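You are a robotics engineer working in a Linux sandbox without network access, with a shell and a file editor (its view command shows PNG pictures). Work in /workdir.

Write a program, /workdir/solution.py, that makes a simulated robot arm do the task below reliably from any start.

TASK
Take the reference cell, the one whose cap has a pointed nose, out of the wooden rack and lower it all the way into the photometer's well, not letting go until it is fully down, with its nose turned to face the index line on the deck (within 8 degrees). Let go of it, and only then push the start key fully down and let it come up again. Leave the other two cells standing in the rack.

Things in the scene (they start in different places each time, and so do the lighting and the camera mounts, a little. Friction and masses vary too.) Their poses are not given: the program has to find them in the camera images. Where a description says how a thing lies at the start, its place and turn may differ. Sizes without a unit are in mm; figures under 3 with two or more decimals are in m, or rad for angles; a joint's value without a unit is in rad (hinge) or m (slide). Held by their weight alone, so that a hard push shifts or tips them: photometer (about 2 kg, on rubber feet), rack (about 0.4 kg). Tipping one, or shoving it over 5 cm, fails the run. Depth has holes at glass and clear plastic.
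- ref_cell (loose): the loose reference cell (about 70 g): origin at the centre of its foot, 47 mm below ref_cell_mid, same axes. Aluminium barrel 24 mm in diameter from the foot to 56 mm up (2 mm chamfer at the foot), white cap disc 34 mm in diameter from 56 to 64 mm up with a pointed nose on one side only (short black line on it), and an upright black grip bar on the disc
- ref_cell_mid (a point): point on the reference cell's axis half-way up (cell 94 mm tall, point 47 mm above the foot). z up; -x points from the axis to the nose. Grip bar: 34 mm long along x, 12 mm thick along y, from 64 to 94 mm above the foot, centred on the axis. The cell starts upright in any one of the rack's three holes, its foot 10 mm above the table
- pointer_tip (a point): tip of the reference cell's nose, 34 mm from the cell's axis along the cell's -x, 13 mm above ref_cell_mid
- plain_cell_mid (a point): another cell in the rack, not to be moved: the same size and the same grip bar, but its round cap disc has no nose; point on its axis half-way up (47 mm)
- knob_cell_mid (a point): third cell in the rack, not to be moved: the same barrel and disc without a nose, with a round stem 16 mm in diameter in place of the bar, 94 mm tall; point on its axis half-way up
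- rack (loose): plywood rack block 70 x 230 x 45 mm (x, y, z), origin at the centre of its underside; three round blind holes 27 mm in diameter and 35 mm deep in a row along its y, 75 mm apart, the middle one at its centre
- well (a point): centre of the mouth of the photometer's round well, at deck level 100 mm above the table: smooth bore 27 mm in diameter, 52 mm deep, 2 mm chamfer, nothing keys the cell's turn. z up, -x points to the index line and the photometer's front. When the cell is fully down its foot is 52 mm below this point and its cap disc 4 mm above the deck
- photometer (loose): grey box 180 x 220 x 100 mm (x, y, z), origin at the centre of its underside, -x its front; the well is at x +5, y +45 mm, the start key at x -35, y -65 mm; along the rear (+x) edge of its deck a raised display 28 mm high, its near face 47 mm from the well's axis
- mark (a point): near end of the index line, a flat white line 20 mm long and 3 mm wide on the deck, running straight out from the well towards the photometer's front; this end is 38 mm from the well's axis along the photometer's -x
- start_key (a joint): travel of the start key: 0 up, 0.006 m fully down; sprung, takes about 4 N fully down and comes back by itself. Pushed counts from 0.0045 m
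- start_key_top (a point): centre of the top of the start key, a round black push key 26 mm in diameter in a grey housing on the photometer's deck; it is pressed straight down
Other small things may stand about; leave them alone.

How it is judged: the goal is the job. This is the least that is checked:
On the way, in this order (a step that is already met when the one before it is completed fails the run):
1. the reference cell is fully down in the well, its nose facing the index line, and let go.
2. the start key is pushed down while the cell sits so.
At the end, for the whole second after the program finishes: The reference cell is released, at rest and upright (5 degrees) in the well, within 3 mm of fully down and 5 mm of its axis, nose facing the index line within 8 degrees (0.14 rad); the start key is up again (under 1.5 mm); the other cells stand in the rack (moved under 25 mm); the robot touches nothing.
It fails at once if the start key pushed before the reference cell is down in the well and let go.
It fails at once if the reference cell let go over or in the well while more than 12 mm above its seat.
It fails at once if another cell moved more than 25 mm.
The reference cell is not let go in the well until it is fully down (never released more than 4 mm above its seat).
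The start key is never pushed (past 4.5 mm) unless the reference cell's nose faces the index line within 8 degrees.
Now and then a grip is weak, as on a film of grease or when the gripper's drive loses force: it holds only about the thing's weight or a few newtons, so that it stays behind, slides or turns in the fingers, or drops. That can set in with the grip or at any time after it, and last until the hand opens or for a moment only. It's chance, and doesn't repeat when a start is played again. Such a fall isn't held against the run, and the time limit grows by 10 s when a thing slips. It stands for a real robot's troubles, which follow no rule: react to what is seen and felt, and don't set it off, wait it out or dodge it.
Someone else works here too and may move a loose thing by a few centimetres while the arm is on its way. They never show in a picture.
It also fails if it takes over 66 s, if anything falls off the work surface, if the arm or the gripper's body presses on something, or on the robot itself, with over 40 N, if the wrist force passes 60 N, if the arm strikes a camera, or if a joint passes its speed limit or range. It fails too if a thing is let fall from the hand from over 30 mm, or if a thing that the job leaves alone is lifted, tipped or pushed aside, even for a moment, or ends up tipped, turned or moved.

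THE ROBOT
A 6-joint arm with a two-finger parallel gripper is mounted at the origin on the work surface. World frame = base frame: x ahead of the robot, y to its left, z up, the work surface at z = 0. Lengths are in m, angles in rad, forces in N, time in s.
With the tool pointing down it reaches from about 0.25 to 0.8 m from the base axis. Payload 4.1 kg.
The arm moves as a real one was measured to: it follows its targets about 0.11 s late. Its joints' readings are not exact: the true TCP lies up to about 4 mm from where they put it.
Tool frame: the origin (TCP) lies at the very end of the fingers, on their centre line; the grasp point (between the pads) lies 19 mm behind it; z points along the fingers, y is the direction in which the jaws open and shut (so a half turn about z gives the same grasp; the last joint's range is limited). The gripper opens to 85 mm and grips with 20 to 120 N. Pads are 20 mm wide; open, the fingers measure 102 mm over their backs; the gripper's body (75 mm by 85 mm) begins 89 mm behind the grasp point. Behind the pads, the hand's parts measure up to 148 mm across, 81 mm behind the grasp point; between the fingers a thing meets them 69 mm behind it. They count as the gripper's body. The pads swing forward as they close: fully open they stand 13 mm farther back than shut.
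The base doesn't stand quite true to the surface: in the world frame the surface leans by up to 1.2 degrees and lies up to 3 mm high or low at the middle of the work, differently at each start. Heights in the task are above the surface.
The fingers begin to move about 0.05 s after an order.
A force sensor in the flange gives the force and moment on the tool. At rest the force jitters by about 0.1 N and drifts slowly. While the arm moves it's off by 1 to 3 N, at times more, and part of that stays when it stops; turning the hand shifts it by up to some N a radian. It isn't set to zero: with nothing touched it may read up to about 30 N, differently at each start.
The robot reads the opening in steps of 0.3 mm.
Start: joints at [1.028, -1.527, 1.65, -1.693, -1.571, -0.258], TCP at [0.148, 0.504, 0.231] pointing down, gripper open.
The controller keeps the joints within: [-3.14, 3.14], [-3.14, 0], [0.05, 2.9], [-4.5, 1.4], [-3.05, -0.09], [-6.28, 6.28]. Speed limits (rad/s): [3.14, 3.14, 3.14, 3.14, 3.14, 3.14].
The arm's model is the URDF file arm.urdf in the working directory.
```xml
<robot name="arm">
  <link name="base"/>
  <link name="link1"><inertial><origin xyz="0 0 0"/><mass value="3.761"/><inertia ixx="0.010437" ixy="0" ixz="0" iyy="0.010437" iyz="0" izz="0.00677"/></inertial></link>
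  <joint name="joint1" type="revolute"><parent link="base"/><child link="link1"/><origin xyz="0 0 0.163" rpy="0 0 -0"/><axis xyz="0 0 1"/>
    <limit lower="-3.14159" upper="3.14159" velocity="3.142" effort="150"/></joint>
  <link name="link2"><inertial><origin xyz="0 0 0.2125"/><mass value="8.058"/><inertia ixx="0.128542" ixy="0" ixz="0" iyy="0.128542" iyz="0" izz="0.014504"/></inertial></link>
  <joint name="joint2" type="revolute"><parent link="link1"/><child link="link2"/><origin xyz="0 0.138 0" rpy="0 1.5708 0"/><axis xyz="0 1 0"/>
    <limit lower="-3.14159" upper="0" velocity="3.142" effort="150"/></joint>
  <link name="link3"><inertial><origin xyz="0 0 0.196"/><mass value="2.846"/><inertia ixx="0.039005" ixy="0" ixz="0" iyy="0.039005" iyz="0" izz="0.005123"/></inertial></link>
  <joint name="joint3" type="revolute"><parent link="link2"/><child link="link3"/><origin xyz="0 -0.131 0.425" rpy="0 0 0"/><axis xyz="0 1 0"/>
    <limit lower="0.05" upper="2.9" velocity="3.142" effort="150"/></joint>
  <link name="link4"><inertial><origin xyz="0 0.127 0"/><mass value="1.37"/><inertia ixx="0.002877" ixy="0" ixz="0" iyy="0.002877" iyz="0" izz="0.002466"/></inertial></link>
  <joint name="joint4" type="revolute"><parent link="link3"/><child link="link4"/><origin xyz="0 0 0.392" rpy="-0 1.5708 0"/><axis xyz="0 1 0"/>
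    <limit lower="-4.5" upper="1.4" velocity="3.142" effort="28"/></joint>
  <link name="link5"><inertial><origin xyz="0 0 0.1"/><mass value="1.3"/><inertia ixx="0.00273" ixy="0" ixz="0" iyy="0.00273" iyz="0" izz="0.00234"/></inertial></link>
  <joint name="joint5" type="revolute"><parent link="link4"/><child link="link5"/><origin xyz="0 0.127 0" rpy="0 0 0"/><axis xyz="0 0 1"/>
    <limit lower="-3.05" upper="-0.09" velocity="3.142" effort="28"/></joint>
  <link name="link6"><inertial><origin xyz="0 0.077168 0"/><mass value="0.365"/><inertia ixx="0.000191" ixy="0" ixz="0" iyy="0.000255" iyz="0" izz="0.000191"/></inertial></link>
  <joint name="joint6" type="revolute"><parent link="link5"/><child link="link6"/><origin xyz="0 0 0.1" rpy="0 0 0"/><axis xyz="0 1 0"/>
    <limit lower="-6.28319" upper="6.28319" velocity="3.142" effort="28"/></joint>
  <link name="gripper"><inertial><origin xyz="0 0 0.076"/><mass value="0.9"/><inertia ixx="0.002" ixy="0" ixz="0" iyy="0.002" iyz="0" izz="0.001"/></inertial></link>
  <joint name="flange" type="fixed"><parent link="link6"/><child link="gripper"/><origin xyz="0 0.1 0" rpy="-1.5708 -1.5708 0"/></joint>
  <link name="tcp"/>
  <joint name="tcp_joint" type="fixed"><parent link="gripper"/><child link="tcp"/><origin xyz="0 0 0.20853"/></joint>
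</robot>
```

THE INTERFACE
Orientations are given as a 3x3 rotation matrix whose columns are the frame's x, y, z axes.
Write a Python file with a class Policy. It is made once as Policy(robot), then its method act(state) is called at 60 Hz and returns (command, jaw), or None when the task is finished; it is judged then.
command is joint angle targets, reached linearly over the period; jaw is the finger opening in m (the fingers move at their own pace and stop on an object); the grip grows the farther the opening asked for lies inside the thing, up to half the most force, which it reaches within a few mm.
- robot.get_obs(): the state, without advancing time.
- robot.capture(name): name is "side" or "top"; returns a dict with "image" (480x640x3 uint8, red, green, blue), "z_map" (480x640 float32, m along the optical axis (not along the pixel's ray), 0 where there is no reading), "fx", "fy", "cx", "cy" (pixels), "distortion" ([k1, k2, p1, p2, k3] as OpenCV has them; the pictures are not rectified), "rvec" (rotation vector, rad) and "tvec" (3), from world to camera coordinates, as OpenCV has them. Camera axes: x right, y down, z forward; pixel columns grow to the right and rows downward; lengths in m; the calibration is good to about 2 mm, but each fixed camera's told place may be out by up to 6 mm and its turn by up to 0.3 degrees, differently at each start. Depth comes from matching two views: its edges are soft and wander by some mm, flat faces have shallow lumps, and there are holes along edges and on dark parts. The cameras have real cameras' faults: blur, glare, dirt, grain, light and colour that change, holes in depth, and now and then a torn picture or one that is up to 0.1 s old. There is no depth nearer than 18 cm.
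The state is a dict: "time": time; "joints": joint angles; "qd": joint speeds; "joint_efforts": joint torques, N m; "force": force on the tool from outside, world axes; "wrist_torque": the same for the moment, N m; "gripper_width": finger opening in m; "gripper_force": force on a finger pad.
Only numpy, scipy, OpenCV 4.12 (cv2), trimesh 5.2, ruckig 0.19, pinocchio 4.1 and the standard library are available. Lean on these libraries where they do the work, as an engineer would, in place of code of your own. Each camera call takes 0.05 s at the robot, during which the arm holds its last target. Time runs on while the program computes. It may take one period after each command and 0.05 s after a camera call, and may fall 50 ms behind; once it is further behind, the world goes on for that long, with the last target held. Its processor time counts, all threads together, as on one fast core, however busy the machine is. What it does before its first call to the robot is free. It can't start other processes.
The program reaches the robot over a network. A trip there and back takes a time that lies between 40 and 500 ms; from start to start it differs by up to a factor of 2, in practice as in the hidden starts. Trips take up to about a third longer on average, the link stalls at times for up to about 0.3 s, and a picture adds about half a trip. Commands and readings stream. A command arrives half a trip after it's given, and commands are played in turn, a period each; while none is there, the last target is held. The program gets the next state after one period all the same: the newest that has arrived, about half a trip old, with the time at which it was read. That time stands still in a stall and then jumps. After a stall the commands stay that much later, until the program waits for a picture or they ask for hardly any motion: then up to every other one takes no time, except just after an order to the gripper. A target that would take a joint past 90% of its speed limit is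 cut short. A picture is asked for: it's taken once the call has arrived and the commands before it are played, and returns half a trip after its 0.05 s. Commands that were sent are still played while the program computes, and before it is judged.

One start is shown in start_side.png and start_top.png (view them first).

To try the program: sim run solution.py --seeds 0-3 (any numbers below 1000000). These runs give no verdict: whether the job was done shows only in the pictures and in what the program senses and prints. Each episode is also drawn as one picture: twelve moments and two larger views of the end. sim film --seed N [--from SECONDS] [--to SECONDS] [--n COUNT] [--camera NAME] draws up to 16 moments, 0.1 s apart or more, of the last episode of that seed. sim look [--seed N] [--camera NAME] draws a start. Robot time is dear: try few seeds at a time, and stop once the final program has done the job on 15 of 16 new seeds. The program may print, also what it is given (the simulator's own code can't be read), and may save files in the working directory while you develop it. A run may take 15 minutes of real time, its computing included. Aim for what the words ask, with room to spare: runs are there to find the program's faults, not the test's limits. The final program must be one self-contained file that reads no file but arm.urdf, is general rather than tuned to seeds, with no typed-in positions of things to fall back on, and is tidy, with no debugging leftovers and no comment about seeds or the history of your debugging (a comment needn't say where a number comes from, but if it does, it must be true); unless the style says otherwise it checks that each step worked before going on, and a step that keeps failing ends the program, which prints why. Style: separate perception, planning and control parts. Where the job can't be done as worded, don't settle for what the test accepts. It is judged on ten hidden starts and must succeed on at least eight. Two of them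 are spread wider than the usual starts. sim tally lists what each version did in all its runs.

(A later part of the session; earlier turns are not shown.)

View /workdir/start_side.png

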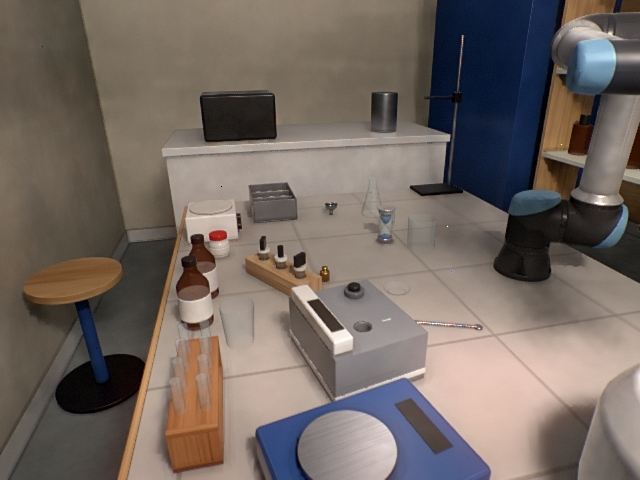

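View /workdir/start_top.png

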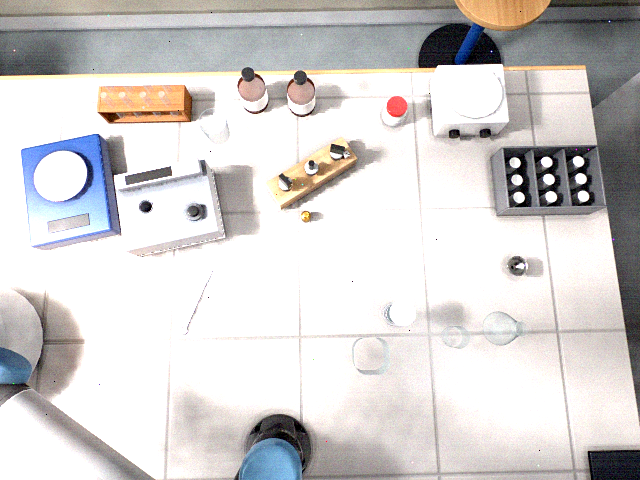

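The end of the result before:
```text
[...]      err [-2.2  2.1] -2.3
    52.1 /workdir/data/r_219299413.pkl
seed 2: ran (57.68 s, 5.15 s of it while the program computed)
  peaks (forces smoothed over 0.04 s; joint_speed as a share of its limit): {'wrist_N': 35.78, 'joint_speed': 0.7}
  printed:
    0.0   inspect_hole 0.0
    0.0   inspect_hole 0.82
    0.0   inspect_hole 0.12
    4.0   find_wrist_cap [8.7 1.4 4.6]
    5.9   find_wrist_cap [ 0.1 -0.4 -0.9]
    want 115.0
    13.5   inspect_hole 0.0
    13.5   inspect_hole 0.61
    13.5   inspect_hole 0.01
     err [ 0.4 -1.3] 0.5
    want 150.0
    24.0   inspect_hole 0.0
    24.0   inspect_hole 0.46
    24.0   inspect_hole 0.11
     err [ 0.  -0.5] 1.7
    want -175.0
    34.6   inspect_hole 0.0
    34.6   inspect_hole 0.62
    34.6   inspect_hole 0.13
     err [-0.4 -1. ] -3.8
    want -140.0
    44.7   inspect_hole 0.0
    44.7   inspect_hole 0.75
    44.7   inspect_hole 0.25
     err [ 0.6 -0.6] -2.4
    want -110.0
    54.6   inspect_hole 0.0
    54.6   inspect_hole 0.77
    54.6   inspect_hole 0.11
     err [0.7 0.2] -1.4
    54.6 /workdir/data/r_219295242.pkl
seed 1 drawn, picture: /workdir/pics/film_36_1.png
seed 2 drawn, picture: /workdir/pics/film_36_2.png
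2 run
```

```bash
cd /workdir; cat -n solution.py | sed -n 1,560p
```

```bash
cd /workdir; cat -n solution.py | sed -n 561,1250p | cut -c1-140 | head -c 29500
```

```text
     1	import copy
     2	from collections import deque
     3	from contextlib import suppress
     4	
     5	import cv2
     6	import numpy as np
     7	import pinocchio as pin
     8	import ruckig
     9	from scipy.optimize import least_squares
    10	from scipy.spatial.transform import Rotation
    11	from scipy.stats import qmc
    12	
    13	cv2.setNumThreads(1)
    14	
    15	# ----------------------------------------------------------------------------------------------
    16	# Geometry (m). A pose is a 4x4 matrix; the bench frame has the work surface at z = 0.
    17	# ----------------------------------------------------------------------------------------------
    18	CELL_HEIGHT, BARREL_RADIUS = 0.094, 0.012
    19	DISC_RADIUS, DISC_BOTTOM, DISC_TOP = 0.017, 0.056, 0.064
    20	BAR_LENGTH, BAR_THICKNESS = 0.034, 0.012
    21	NOSE_TIP, NOSE_CENTRE = 0.034, 0.023
    22	RACK_SIZE = (0.070, 0.230, 0.045)
    23	RACK_HOLES, RACK_FLOOR = (-0.075, 0.0, 0.075), 0.010
    24	PHOTOMETER_SIZE = (0.180, 0.220, 0.100)
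    25	DECK, DISPLAY_TOP, DISPLAY_FRONT = 0.100, 0.128, 0.052
    26	WELL, WELL_RADIUS, WELL_DEPTH = (0.005, 0.045), 0.0135, 0.052
    27	SEAT = DECK - WELL_DEPTH
    28	KEY, KEY_TRAVEL = (-0.035, -0.065), 0.006
    29	INDEX_LINE = ((WELL[0] - 0.058, WELL[0] - 0.038), (WELL[1] - 0.0015, WELL[1] + 0.0015))
    30	# Measured in the camera pictures:
    31	DISPLAY_WINDOW = ((0.059, 0.081), (-0.035, 0.075))
    32	KEY_TOP = 0.122
    33	CAP_RADIUS, CAP_RIM_DROP, CAP_BEHIND_TCP = 0.0375, 0.009, 0.363
    34	# The cap's apparent centre in the frame of joint 5, matched to where the well's walls were felt:
    35	CAP_CENTRE = (0.0022, -0.0545, 0.0967)
    36	
    37	
    38	def pose(x=0.0, y=0.0, z=0.0, yaw=0.0, pitch=0.0, roll=0.0):
    39	    matrix = np.eye(4)
    40	    matrix[:3, :3] = pin.rpy.rpyToMatrix(float(roll), float(pitch), float(yaw))
    41	    matrix[:3, 3] = x, y, z
    42	    return matrix
    43	
    44	
    45	def transform(matrix, points):
    46	    return np.asarray(points) @ matrix[:3, :3].T + matrix[:3, 3]
    47	
    48	
    49	def yaw_of(matrix):
    50	    return np.arctan2(matrix[1, 0], matrix[0, 0])
    51	
    52	
    53	def wrap(angle):
    54	    return (angle + np.pi) % (2 * np.pi) - np.pi
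    55	
    56	
    57	def lattice(*axes):
    58	    return np.stack(np.meshgrid(*axes, indexing="ij"), -1).reshape(-1, len(axes))
    59	
    60	
    61	def ring(radius, heights, x=0.0, y=0.0, count=20):
    62	    angle, z = lattice(np.linspace(0, 2 * np.pi, count, endpoint=False), heights).T
    63	    return np.c_[x + radius * np.cos(angle), y + radius * np.sin(angle), z]
    64	
    65	
    66	def span(half, step):
    67	    count = round(half / step)
    68	    return np.arange(-count, count + 1) * step
    69	
    70	
    71	class Failure(Exception):
    72	    """A step did not work."""
    73	
    74	
    75	# ----------------------------------------------------------------------------------------------
    76	# Perception
    77	# ----------------------------------------------------------------------------------------------
    78	class Camera:
    79	    """A fixed camera, placed in the bench frame by fitting a plane to the work surface."""
    80	
    81	    def __init__(self, shot):
    82	        self.matrix = np.array([[shot["fx"], 0, shot["cx"]], [0, shot["fy"], shot["cy"]], [0, 0, 1]])
    83	        self.distortion = np.asarray(shot["distortion"], float)
    84	        rows, columns = shot["z_map"].shape
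    85	        self.size = columns, rows
    86	        pixels = lattice(np.arange(rows), np.arange(columns))[:, None, ::-1].astype(np.float32)
    87	        rays = cv2.undistortPoints(pixels, self.matrix, self.distortion).reshape(rows, columns, 2)
    88	        rays = np.dstack([rays, np.ones((rows, columns))])
    89	        from_world = np.eye(4)
    90	        from_world[:3, :3] = Rotation.from_rotvec(np.ravel(shot["rvec"])).as_matrix()
    91	        from_world[:3, 3] = np.ravel(shot["tvec"])
    92	        cloud = (rays * shot["z_map"][..., None])[::3, ::3].reshape(-1, 3)
    93	        self.bench_in_world = self._fit_surface(transform(np.linalg.inv(from_world), cloud))
    94	        self.from_bench = from_world @ self.bench_in_world
    95	        self.position = np.linalg.inv(self.from_bench)[:3, 3]
    96	        self.rays = (rays @ self.from_bench[:3, :3]).astype(np.float32)
    97	
    98	    @staticmethod
    99	    def _fit_surface(cloud):
   100	        cloud = cloud[(np.hypot(*cloud[:, :2].T) < 0.8) & (cloud[:, 0] > 0.15)]
   101	        design = np.c_[cloud[:, :2], np.ones(len(cloud))]
   102	        plane = np.zeros(3)
   103	        for band in (0.025, 0.015, 0.008, 0.005, 0.004):
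   104	            near = np.abs(cloud[:, 2] - design @ plane) < band
   105	            if near.sum() < 500:
   106	                raise Failure("the work surface is not in view")
   107	            plane = np.linalg.lstsq(design[near], cloud[near, 2], rcond=None)[0]
   108	        return pose(z=plane[2], pitch=-np.arctan(plane[0]), roll=np.arctan(plane[1]))
   109	
   110	    def project(self, points):
   111	        local = transform(self.from_bench, points)
   112	        x, y = local[:, 0] / local[:, 2], local[:, 1] / local[:, 2]
   113	        k1, k2, p1, p2, k3 = self.distortion
   114	        r2 = x * x + y * y
   115	        radial = 1 + r2 * (k1 + r2 * (k2 + r2 * k3))
   116	        bent = np.c_[x * radial + 2 * p1 * x * y + p2 * (r2 + 2 * x * x),
   117	                     y * radial + 2 * p2 * x * y + p1 * (r2 + 2 * y * y)]
   118	        return bent * np.diag(self.matrix)[:2] + self.matrix[:2, 2]
   119	
   120	    def sees(self, points):
   121	        pixels = self.project(points)
   122	        return bool((pixels > 0).all() and (pixels < self.size).all())
   123	
   124	
   125	class View:
   126	    """The per-pixel median of three pictures, which removes tears and some grain, or one picture."""
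   127	
   128	    def __init__(self, camera, shots):
   129	        def median(key):
   130	            a, b, c = (shot[key] for shot in (shots * 3)[:3])
   131	            return np.maximum(np.minimum(a, b), np.minimum(np.maximum(a, b), c))
   132	
   133	        self.camera = camera
   134	        self.image = median("image").astype(np.float32)
   135	        self.depth = np.where(median("z_map") > 0, median("z_map"), np.float32(np.nan))
   136	        self.points = camera.rays * self.depth[..., None] + camera.position.astype(np.float32)
   137	
   138	    def cloud(self):
   139	        return self.points[np.isfinite(self.depth)]
   140	
   141	    def pixels_around(self, points, margin):
   142	        """The pixels within `margin` pixels of the outline of some bench points."""
   143	        hull = cv2.convexHull(np.round(self.camera.project(points)).astype(np.int32))
   144	        mask = np.zeros(self.depth.shape, np.uint8)
   145	        cv2.fillConvexPoly(mask, hull, 1)
   146	        cv2.polylines(mask, [hull], True, 1, 2 * margin + 1)
   147	        return np.argwhere(mask)[:, ::-1]
   148	
   149	
   150	class HeightMap:
   151	    """Heights above the bench on a grid, searched for the reliefs of known things."""
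   152	
   153	    STEP, ORIGIN, SHAPE = 0.003, np.array([0.0, -0.9]), (340, 600)
   154	
   155	    def __init__(self, cloud):
   156	        index = np.round((cloud[:, :2] - self.ORIGIN) / self.STEP).astype(int)
   157	        inside = ((index > 0) & (index < np.array(self.SHAPE) - 1)).all(1) & (cloud[:, 2] < 0.25)
   158	        heights = np.full(self.SHAPE, -1, np.float32)
   159	        np.maximum.at(heights, tuple(index[inside].T), cloud[inside, 2])
   160	        self.heights = heights
   161	
   162	    def at(self, x, y):
   163	        i = np.clip(((x - self.ORIGIN[0]) / self.STEP + 0.5).astype(np.int32), 0, self.SHAPE[0] - 1)
   164	        j = np.clip(((y - self.ORIGIN[1]) / self.STEP + 0.5).astype(np.int32), 0, self.SHAPE[1] - 1)
   165	        return self.heights[i, j]
   166	
   167	    def places(self, low, high, stride):
   168	        """Grid places within the arm's reach whose height lies in a band."""
   169	        heights = self.heights[::stride, ::stride]
   170	        places = np.argwhere((heights > low) & (heights < high)) * stride * self.STEP + self.ORIGIN
   171	        return places[np.hypot(*places.T) < 0.85]
   172	
   173	    def new_things(self, before):
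   174	        """A map of each cell-sized lump that an earlier map lacks, largest first."""
   175	        ground = cv2.dilate(before.heights, np.ones((3, 3)))
   176	        ground = np.where(ground > -0.5, ground, cv2.dilate(before.heights, np.ones((15, 15))))
   177	        new = (ground > -0.5) & (self.heights > ground + 0.012) & (self.heights < DECK + CELL_HEIGHT + 0.01)
   178	        new = cv2.morphologyEx(new.astype(np.uint8), cv2.MORPH_CLOSE, np.ones((3, 3)))
   179	        _, labels, stats, _ = cv2.connectedComponentsWithStats(cv2.morphologyEx(new, cv2.MORPH_OPEN, np.ones((3, 3))))
   180	        areas = stats[:, cv2.CC_STAT_AREA] * self.STEP ** 2
   181	        for label in np.argsort(-areas):
   182	            if 0.0005 < areas[label] < 0.005:
   183	                yield self._with(np.where(labels == label, self.heights, -1))
   184	
   185	    def obstacles(self):
   186	        """A copy in which wide holes in the depth, such as glassware leaves, count as tall."""
   187	        holes = cv2.morphologyEx((self.heights < -0.5).astype(np.uint8), cv2.MORPH_OPEN, np.ones((13, 13)))
   188	        return self._with(np.where(holes, 0.15, np.maximum(cv2.medianBlur(self.heights, 3), 0)))
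   189	
   190	    def _with(self, heights):
   191	        other = copy.copy(self)
   192	        other.heights = heights
   193	        return other
   194	
   195	    def best(self, relief, places, yaws, tolerance):
   196	        """The (x, y, yaw) at which most points of a relief match the map, and their share."""
   197	        if not len(places):
   198	            return np.zeros(3), 0.0
   199	        places = places.astype(np.float32)
   200	        scores = []
   201	        for yaw in yaws:
   202	            x, y, z = transform(pose(yaw=yaw), relief).astype(np.float32).T
   203	            seen = self.at(places[:, :1] + x, places[:, 1:] + y)
   204	            match = np.maximum(1 - ((seen - z) / tolerance) ** 2, 0)
   205	            scores.append(np.where(seen < -0.5, np.where(z > 0, 0.3, 0.9), match).mean(1))
   206	        turn, place = np.unravel_index(np.argmax(scores), np.shape(scores))
   207	        return np.r_[places[place], yaws[turn]], float(np.max(scores))
   208	
   209	    def search(self, relief, places, yaws, tolerance):
   210	        """The best of some rough poses, improved by climbing to better ones nearby."""
   211	        found, share = self.best(relief[:300], places, yaws, tolerance)
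   212	        for _ in range(8):
   213	            start = found
   214	            nearby = start[:2] + lattice(span(0.009, 0.003), span(0.009, 0.003))
   215	            found, share = self.best(relief, nearby, start[2] + span(0.075, 0.025), tolerance)
   216	            if np.allclose(found, start, atol=1e-4):
   217	                break
   218	        return found, share
   219	
   220	
   221	def scatter(half_x, half_y, count):
   222	    """Evenly scattered points in a rectangle; any leading part of them is even as well."""
   223	    return ((qmc.Halton(2, scramble=False).random(count) * 2 - 1) * (half_x, half_y)).T
   224	
   225	
   226	def photometer_relief():
   227	    x, y = scatter(0.105, 0.125, 900)
   228	    on_box = (np.abs(x) < PHOTOMETER_SIZE[0] / 2) & (np.abs(y) < PHOTOMETER_SIZE[1] / 2)
   229	    z = on_box * np.where(x > DISPLAY_FRONT, DISPLAY_TOP, DECK)
   230	    return np.c_[x, y, z]
   231	
   232	
   233	def rack_relief():
   234	    x, y = scatter(0.048, 0.128, 900)
   235	    on_block = (np.abs(x) < RACK_SIZE[0] / 2) & (np.abs(y) < RACK_SIZE[1] / 2)
   236	    from_hole = np.hypot(x[:, None], y[:, None] - RACK_HOLES).min(1)
   237	    return np.c_[x, y, on_block * RACK_SIZE[2]][from_hole > 0.022]
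   238	
   239	
   240	def coverage(camera, vertices, pixels):
   241	    """How much of each pixel the blurred silhouette of a convex solid covers."""
   242	    corners = camera.project(vertices)
   243	    hull = corners[cv2.convexHull(corners.astype(np.float32), returnPoints=False)[:, 0]]
   244	    edges = np.roll(hull, -1, 0) - hull
   245	    normals = np.c_[edges[:, 1], -edges[:, 0]] / np.linalg.norm(edges, axis=1)[:, None]
   246	    outside = pixels @ normals.T - (hull * normals).sum(1)
   247	    return 0.5 - 0.5 * np.tanh(outside.max(1) / 0.8)
   248	
   249	
   250	class Patch:
   251	    """A piece of picture, explained as convex solids before a ground, each plain or evenly shaded.
   252	
   253	    `earlier` is a view that shows the ground's pattern; `channel` is one more image to explain.
   254	    """
   255	
   256	    def __init__(self, view, solids, placed, hidden=None, earlier=None, channel=None, margin=3):
   257	        pixels = view.pixels_around(transform(placed, np.vstack(solids)), margin)
   258	        if hidden is not None:
   259	            pixels = pixels[~hidden[pixels[:, 1], pixels[:, 0]]]
   260	        if len(pixels) < 30:
   261	            raise Failure("a thing is out of the camera's sight")
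   262	        at = pixels[:, 1], pixels[:, 0]
   263	        self.camera, self.solids, self.pixels = view.camera, solids, pixels
   264	        self.colours = np.sqrt(view.image[at])
   265	        self.ground = np.c_[np.ones(len(pixels)), (pixels - pixels.mean(0)) / 10]
   266	        if earlier is not None:
   267	            self.ground = np.c_[self.ground, np.sqrt(earlier.image[at])]
   268	        if channel is not None:
   269	            self.colours = np.c_[self.colours, channel[at]]
   270	        self.shaded = [coverage(self.camera, transform(placed, solid), pixels).sum() > 250 for solid in solids]
   271	        self.spread = np.linalg.norm(self._unexplained(self.ground)) + 0.05 * np.sqrt(len(pixels))
   272	
   273	    def _unexplained(self, layers):
   274	        normal = layers.T @ layers + 1e-3 * np.eye(layers.shape[1])
   275	        return (self.colours - layers @ np.linalg.solve(normal, layers.T @ self.colours)).ravel()
   276	
   277	    def residual(self, placed):
   278	        layers = self.ground
   279	        for solid, shaded in zip(self.solids, self.shaded):
   280	            cover = coverage(self.camera, transform(placed, solid), self.pixels)[:, None]
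   281	            layers = np.c_[layers * (1 - cover), cover * self.ground[:, :3 if shaded else 1]]
   282	        return self._unexplained(layers)
   283	
   284	    def explained(self, placed):
   285	        """The share of the patch's contrast that the solids account for."""
   286	        return (np.sum(self._unexplained(self.ground) ** 2) - np.sum(self.residual(placed) ** 2)) / self.spread ** 2
   287	
   288	
< truncated lines 289-299 >
...ol=0.01, ftol=1e-4, max_nfev=15)
   300	    values = (start + fit.x - 1) * scales
   301	    return values, max(patch.explained(place(values)) for patch in patches)
   302	
   303	
   304	BARREL = ring(BARREL_RADIUS, (0.001, DISC_BOTTOM))
   305	DISC = ring(DISC_RADIUS, (DISC_BOTTOM, DISC_TOP))
   306	NOSE = np.array([(-NOSE_CENTRE + (NOSE_TIP - NOSE_CENTRE) * a, (NOSE_TIP - NOSE_CENTRE) * b, z)
   307	                 for a, b in ((-1, 0), (0, 1), (1, 0), (0, -1)) for z in (DISC_BOTTOM, DISC_TOP)])
   308	BAR = lattice((-BAR_LENGTH / 2, BAR_LENGTH / 2), (-BAR_THICKNESS / 2, BAR_THICKNESS / 2),
   309	              (DISC_TOP, CELL_HEIGHT))
   310	STEM = ring(0.008, (DISC_TOP, CELL_HEIGHT))
   311	BAR_TOP = BAR[BAR[:, 2] > DISC_TOP]
   312	
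   313	
   314	def find_photometer(view, heights, near=None):
   315	    """Find the box in the heights, then fit its display window and index line in the colours."""
   316	    if near is None:
   317	        places, yaws = heights.places(0.09, 0.11, 3), span(np.pi, np.pi / 18)
   318	    else:
   319	        places = near[:2, 3] + lattice(span(0.06, 0.006), span(0.06, 0.006))
   320	        yaws = yaw_of(near) + span(0.3, 0.1)
   321	    (x, y, yaw), share = heights.search(photometer_relief(), places, yaws, 0.015)
   322	    if share < 0.55:
   323	        raise Failure("the photometer was not found")
   324	
   325	    def place(values):
   326	        return pose(x, y, yaw=yaw) @ pose(values[0], values[1], yaw=values[2])
   327	
   328	    def patches(solids, values):
   329	        found = []
   330	        for solid in solids:
   331	            with suppress(Failure):     # the hand or the cell may hide it
   332	                found.append(Patch(view, [solid], place(values), hidden=view.points[..., 2] > solid[0, 2] + 0.008))
   333	        if not found:
   334	            raise Failure("the photometer's deck is hidden")
   335	        return found
   336	
   337	    line, window = lattice(*INDEX_LINE, (DECK,)), lattice(*DISPLAY_WINDOW, (DISPLAY_TOP,))
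   338	    well = ring(WELL_RADIUS + 0.001, (DECK,), *WELL)
   339	    scales = (0.001, 0.001, 0.01)
   340	    values, _ = fit_patches(patches([window, well], np.zeros(3)), place, scales,
   341	                            lattice(span(0.004, 0.004), span(0.012, 0.004), span(0.05, 0.05)))
   342	    values, quality = fit_patches(patches([window, line], values), place, scales,
   343	                                  values + lattice((0.0,), span(0.004, 0.002), (0.0,)))
   344	    if quality < 0.3:
   345	        raise Failure("the photometer's index line and display were not made out")
   346	    return place(values)
   347	
   348	
   349	def find_rack(heights):
   350	    (x, y, yaw), share = heights.search(rack_relief(), heights.places(0.03, 0.11, 3),
   351	                                        span(np.pi / 2, np.pi / 18), 0.015)
   352	    if share < 0.55:
   353	        raise Failure("the rack was not found")
   354	    return pose(x, y, yaw=yaw)
   355	
   356	
   357	def fit_standing(view, rough, solids, starts):
   358	    def place(values):
   359	        return rough @ pose(values[0], values[1], yaw=values[2])
   360	
   361	    patch = Patch(view, solids, rough)
   362	    values, quality = fit_patches([patch], place, (0.001, 0.001, 0.04), starts)
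   363	    return place(values), quality
   364	
   365	
   366	def nose_evidence(view, cell):
   367	    """About 1 if a raised, uncoloured nose shows over the wood where this cell's would be, else 0."""
   368	    ground = RACK_SIZE[2]
   369	    pixels = view.pixels_around(transform(cell, np.vstack([DISC, NOSE])), 4)
   370	    nose, disc, bar = (coverage(view.camera, transform(cell, solid), pixels) for solid in (NOSE, DISC, BAR))
   371	    colours = view.image[pixels[:, 1], pixels[:, 0]]
   372	    heights = view.points[pixels[:, 1], pixels[:, 0], 2]
   373	
   374	    def warmth(weights):
   375	        red, green, blue = weights @ colours
   376	        return (red - blue) / (red + green + blue + 1e-6)
   377	
   378	    on_nose = (nose * (1 - bar) * (1 - disc)) ** 3
   379	    on_ground = (np.abs(heights - ground) < 0.008) * (1 - nose) * (1 - disc) * (1 - bar)
   380	    known = np.isfinite(heights)
   381	    rise = np.average(heights[known] - ground, weights=on_nose[known] + 1e-9) / (cell[2, 3] + DISC_TOP - ground)
   382	    pale = (warmth(on_ground) - warmth(on_nose)) / max(warmth(on_ground) - warmth((disc * (1 - bar)) ** 3), 0.02)
   383	    return min(rise, pale) * (0.6 + 0.4 * np.sum(nose * (1 - bar)) / nose.sum())
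   384	
   385	
   386	def standing_near(heights, spot):
   387	    """Rough pose of whatever cell stands with its foot near a spot, or None."""
   388	    near = spot[:2] + lattice(span(0.021, 0.003), span(0.021, 0.003))
   389	    tall = near[heights.at(*near.T) > spot[2] + DISC_TOP - 0.006]
   390	    return pose(*tall.mean(0), spot[2]) if len(tall) >= 15 else None
   391	
   392	
   393	def any_turn(until):
   394	    return lattice(span(0.003, 0.003), span(0.003, 0.003), np.arange(0, until, np.pi / 9))
   395	
   396	
   397	def inspect_hole(view, heights, spot):
   398	    """Evidence that it is the reference cell that stands in a hole of the rack, and its pose if so."""
   399	    rough = standing_near(heights, spot)
   400	    if rough is None:
   401	        return 0.0, None
   402	    cell, with_bar = fit_standing(view, rough, [DISC, BAR, BAR_TOP], any_turn(np.pi))
   403	    _, with_stem = fit_standing(view, rough, [DISC, STEM, STEM[1::2]],
   404	                                lattice(span(0.006, 0.002), span(0.006, 0.002), (0.0,)))
   405	    if with_bar < with_stem + 0.07 or np.linalg.norm(cell[:3, 3] - rough[:3, 3]) > 0.008:
   406	        return 0.0, None
   407	    evidence, cell = max(((nose_evidence(view, end), end) for end in (cell, cell @ pose(yaw=np.pi))),
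   408	                         key=lambda item: item[0])
   409	    return evidence, fit_standing(view, cell, [NOSE, DISC, BAR, BAR_TOP], [np.zeros(3)])[0]
   410	
   411	
   412	def distance_to_cell(points):
   413	    """Signed distance from the reference cell's surface to points in its own frame."""
   414	    def block(*excess):
   415	        excess = np.array(excess)
   416	        return np.linalg.norm(np.maximum(excess, 0), axis=0) + np.minimum(excess.max(0), 0)
   417	
   418	    def slab(low, high):
   419	        return np.maximum(low - z, z - high)
   420	
   421	    x, y, z = points.T
   422	    radius = np.hypot(x, y)
   423	    return np.min([
   424	        block(radius - BARREL_RADIUS, slab(0.0, DISC_TOP)),
   425	        block(radius - DISC_RADIUS, slab(DISC_BOTTOM, DISC_TOP)),
   426	        block((np.abs(x + NOSE_CENTRE) + np.abs(y) - NOSE_TIP + NOSE_CENTRE) * 0.7, slab(DISC_BOTTOM, DISC_TOP)),
   427	        block(np.abs(x) - BAR_LENGTH / 2, np.abs(y) - BAR_THICKNESS / 2, slab(DISC_BOTTOM, CELL_HEIGHT))], axis=0)
   428	
   429	
   430	def fit_lone_standing(view, rough, ground):
   431	    """Pose of the reference cell standing on its own, and the fit's quality. Depth tells its ends apart."""
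   432	    cell, quality = fit_standing(view, rough, [NOSE, DISC, BAR, BAR_TOP], any_turn(2 * np.pi))
   433	    cloud = view.cloud()
   434	    cloud = cloud[(np.linalg.norm(cloud[:, :2] - cell[:2, 3], axis=1) < NOSE_TIP + 0.003)
   435	                  & (cloud[:, 2] > ground + 0.006)]
   436	    return min((cell, cell @ pose(yaw=np.pi)), key=lambda end: np.sum(
   437	        distance_to_cell(transform(np.linalg.inv(end), cloud)) ** 2)), quality
   438	
   439	
   440	def fit_lying(points, brightness):
   441	    """Pose of a cell that lies, flat or propped up, under some depth points, and the misfit."""
   442	    centre = points.mean(0)
   443	    along = np.linalg.svd(points - centre, full_matrices=False)[2][0]
   444	    fits = []
   445	    for sign, roll in lattice((1, -1), (-1.3, 0.0, 1.3)):
   446	        start = (pose(*(centre - (0, 0, 0.008)), np.arctan2(sign * along[1], sign * along[0]), np.arccos(sign * along[2]))
   447	                 @ pose(yaw=roll))
   448	
   449	        def place(values):
   450	            return start @ pose(*(values * (1, 1, 1, 50, 20, 20))) @ pose(z=-0.55 * CELL_HEIGHT)
   451	
   452	        fit = least_squares(lambda values: distance_to_cell(transform(np.linalg.inv(place(values)), points)),
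   453	                            np.zeros(6), x_scale=0.003, loss="cauchy", f_scale=0.003, max_nfev=20)
   454	        on_bar = transform(np.linalg.inv(place(fit.x)), points)[:, 2] > DISC_TOP + 0.005
   455	        bar_is_dark = 0 < on_bar.mean() < 1 and np.median(brightness[on_bar]) < np.median(brightness[~on_bar])
   456	        fits.append((place(fit.x), np.sqrt(2 * fit.cost / len(points)) * (1.0 if bar_is_dark else 1.3)))
   457	    return min(fits, key=lambda item: item[1])
   458	
   459	
   460	def find_stray_cell(view, heights, before, route):
   461	    """Pose of the cell where, since an earlier height map, it has come to rest near a route."""
   462	    x, y, z = np.moveaxis(np.nan_to_num(view.points), -1, 0)
   463	    for lump in heights.new_things(before):
   464	        on_lump = np.abs(lump.at(x, y) - z) < 0.004
   465	        centre = view.points[on_lump, :2].mean(0)
   466	        if np.linalg.norm(route - centre, axis=1).min() > 0.25 or np.linalg.norm(centre) < 0.25:
   467	            continue
   468	        below = np.median(before.at(x[on_lump], y[on_lump]))
   469	        ground = min((0.0, RACK_SIZE[2], DECK), key=lambda level: abs(level - below))
   470	        rough = standing_near(heights, np.r_[centre, ground])
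   471	        if rough is not None and abs(np.percentile(z[on_lump], 95) - ground - CELL_HEIGHT) < 0.012 and (
   472	                np.ptp(view.points[on_lump, :2], axis=0).max() < 0.07):
   473	            cell, quality = fit_lone_standing(view, rough, ground)
   474	            if quality > 0.3:
   475	                return cell
   476	        else:
   477	            cell, misfit = fit_lying(view.points[on_lump].astype(float), view.image[on_lump].mean(1))
   478	            if misfit < 0.0025:
   479	                return cell
   480	    raise Failure("the dropped cell was not found")
   481	
   482	
   483	def behind_fingers(view, tool):
   484	    """Mask of the pixels that the fingers may cover."""
   485	    fingers = lattice((-0.012, 0.012), (-0.017, 0.017), (-0.07, 0.001))
   486	    mask = np.zeros(view.depth.shape, bool)
   487	    mask[tuple(view.pixels_around(transform(tool, fingers), 0)[:, ::-1].T)] = True
   488	    return mask
   489	
   490	
   491	def measure_held_cell(view, earlier, expected, tool):
   492	    """Pose of the cell between the fingers, where it can slide and swing in one plane only."""
   493	    hinge = pose(z=(DISC_TOP + CELL_HEIGHT) / 2)
   494	
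   495	    def place(values):
   496	        return expected @ hinge @ pose(x=values[0], z=values[1], pitch=values[2]) @ np.linalg.inv(hinge)
   497	
   498	    local = transform(np.linalg.inv(expected), view.points)
   499	    in_plane = (np.abs(local[..., 1]) < 0.028) & (view.points[..., 2] > DISPLAY_TOP + 0.005)
   500	    silhouette = np.where(np.isnan(view.depth), 0.2, in_plane).astype(np.float32)
   501	    across = np.cross((0, 0, 1), transform(np.linalg.inv(expected), view.camera.position))
   502	    across /= np.linalg.norm(across)
   503	    side, height = lattice(span(0.018, 0.004), np.arange(-0.018, 0.045, 0.004)).T
   504	    probes = side[:, None] * across + height[:, None] * (0, 0, 1)
   505	    inside = (np.abs(side) < BARREL_RADIUS - 0.001) & (height > -0.005)
   506	    candidates = lattice(span(0.018, 0.003), np.arange(-0.027, 0.007, 0.003), span(0.72, 0.08))
   507	    where = view.camera.project(np.vstack([transform(place(values), probes) for values in candidates]))
   508	    seen = cv2.remap(silhouette, where.astype(np.float32).reshape(len(candidates), -1, 2), None, cv2.INTER_LINEAR)
   509	    match = seen[:, inside].mean(1) - seen[:, ~inside].mean(1)
   510	    if match.max() < 0.5:
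   511	        raise Failure("the cell was not seen between the fingers")
   512	    start = candidates[np.argmax(match)]
   513	    patch = Patch(view, [BARREL, NOSE, DISC, BAR], place(start), behind_fingers(view, tool), earlier, 2 * silhouette)
   514	    values, _ = fit_patches([patch], place, (0.001, 0.001, 0.02),
   515	                            start + lattice(span(0.003, 0.003), span(0.003, 0.003), span(0.06, 0.06)))
   516	    cell = place(values)
   517	    x, y, z = transform(np.linalg.inv(cell), view.points[in_plane]).T
   518	    at_nose = (np.abs(z - (DISC_BOTTOM + DISC_TOP) / 2) < 0.008) & (np.abs(y) < 0.012) & (np.abs(x) < 0.04)
   519	    backwards = np.sum(at_nose & (x > NOSE_CENTRE)) > 8 + 3 * np.sum(at_nose & (x < -NOSE_CENTRE))
   520	    return cell @ pose(yaw=np.pi * backwards)
   521	
   522	
   523	def measure_seated_cell(view, photometer, tool=None):
   524	    """How far the cell in the well is above its seat and, unless `tool` grips it, how it is turned."""
   525	    seat = photometer @ pose(*WELL, SEAT)
   526	
   527	    def place(values):
   528	        return seat @ pose(x=values[0], z=values[1], yaw=values[2] if tool is None else 0.0)
   529	
   530	    patch = Patch(view, [NOSE, DISC, BAR], seat, None if tool is None else behind_fingers(view, tool))
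   531	    values, quality = fit_patches([patch], place, (0.001, 0.001, 0.04),
   532	                                  lattice((0.0,), np.arange(0, 0.02, 0.002), span(0.3, 0.15)))
   533	    if quality < 0.4:
   534	        raise Failure("the cell was not seen in the well")
   535	    return values[1], wrap(yaw_of(place(values)) - yaw_of(seat))
   536	
   537	
   538	def find_wrist_cap(view, expected):
   539	    """Centre of the flat top of the wrist's round cap near an expected place, or None.
   540	
   541	    The depth gives it roughly; the far half of its rim, unless glare hides it, gives it finely.
   542	    """
   543	    camera = view.camera
   544	    if not camera.sees(expected + ring(CAP_RADIUS + 0.012, (0.0,))):
   545	        return None
   546	    cloud = view.cloud()
   547	    cloud = cloud[np.abs(cloud[:, 2] - expected[2]) < 0.02]
   548	    reach = np.linalg.norm(cloud[:, :2] - expected[:2], axis=1)
   549	    if np.sum(reach < 0.016) < 150:
   550	        return None
   551	    top = np.median(cloud[reach < 0.016, 2])
   552	    rough = np.r_[cloud[(reach < CAP_RADIUS + 0.015) & (cloud[:, 2] > top - 0.004), :2].mean(0), top]
   553	    away = np.arctan2(*(rough - camera.position)[1::-1]) + span(1.6, 0.05)
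   554	    outward = np.c_[np.cos(away), np.sin(away), np.zeros(len(away))]
   555	
   556	    def colours(centres, radius):
   557	        rim = (centres[:, None] + radius * outward).reshape(-1, 3) - (0, 0, CAP_RIM_DROP)
   558	        where = camera.project(rim).astype(np.float32).reshape(len(centres), -1, 2)
   559	        return cv2.remap(view.image, where, None, cv2.INTER_LINEAR)
   560
```

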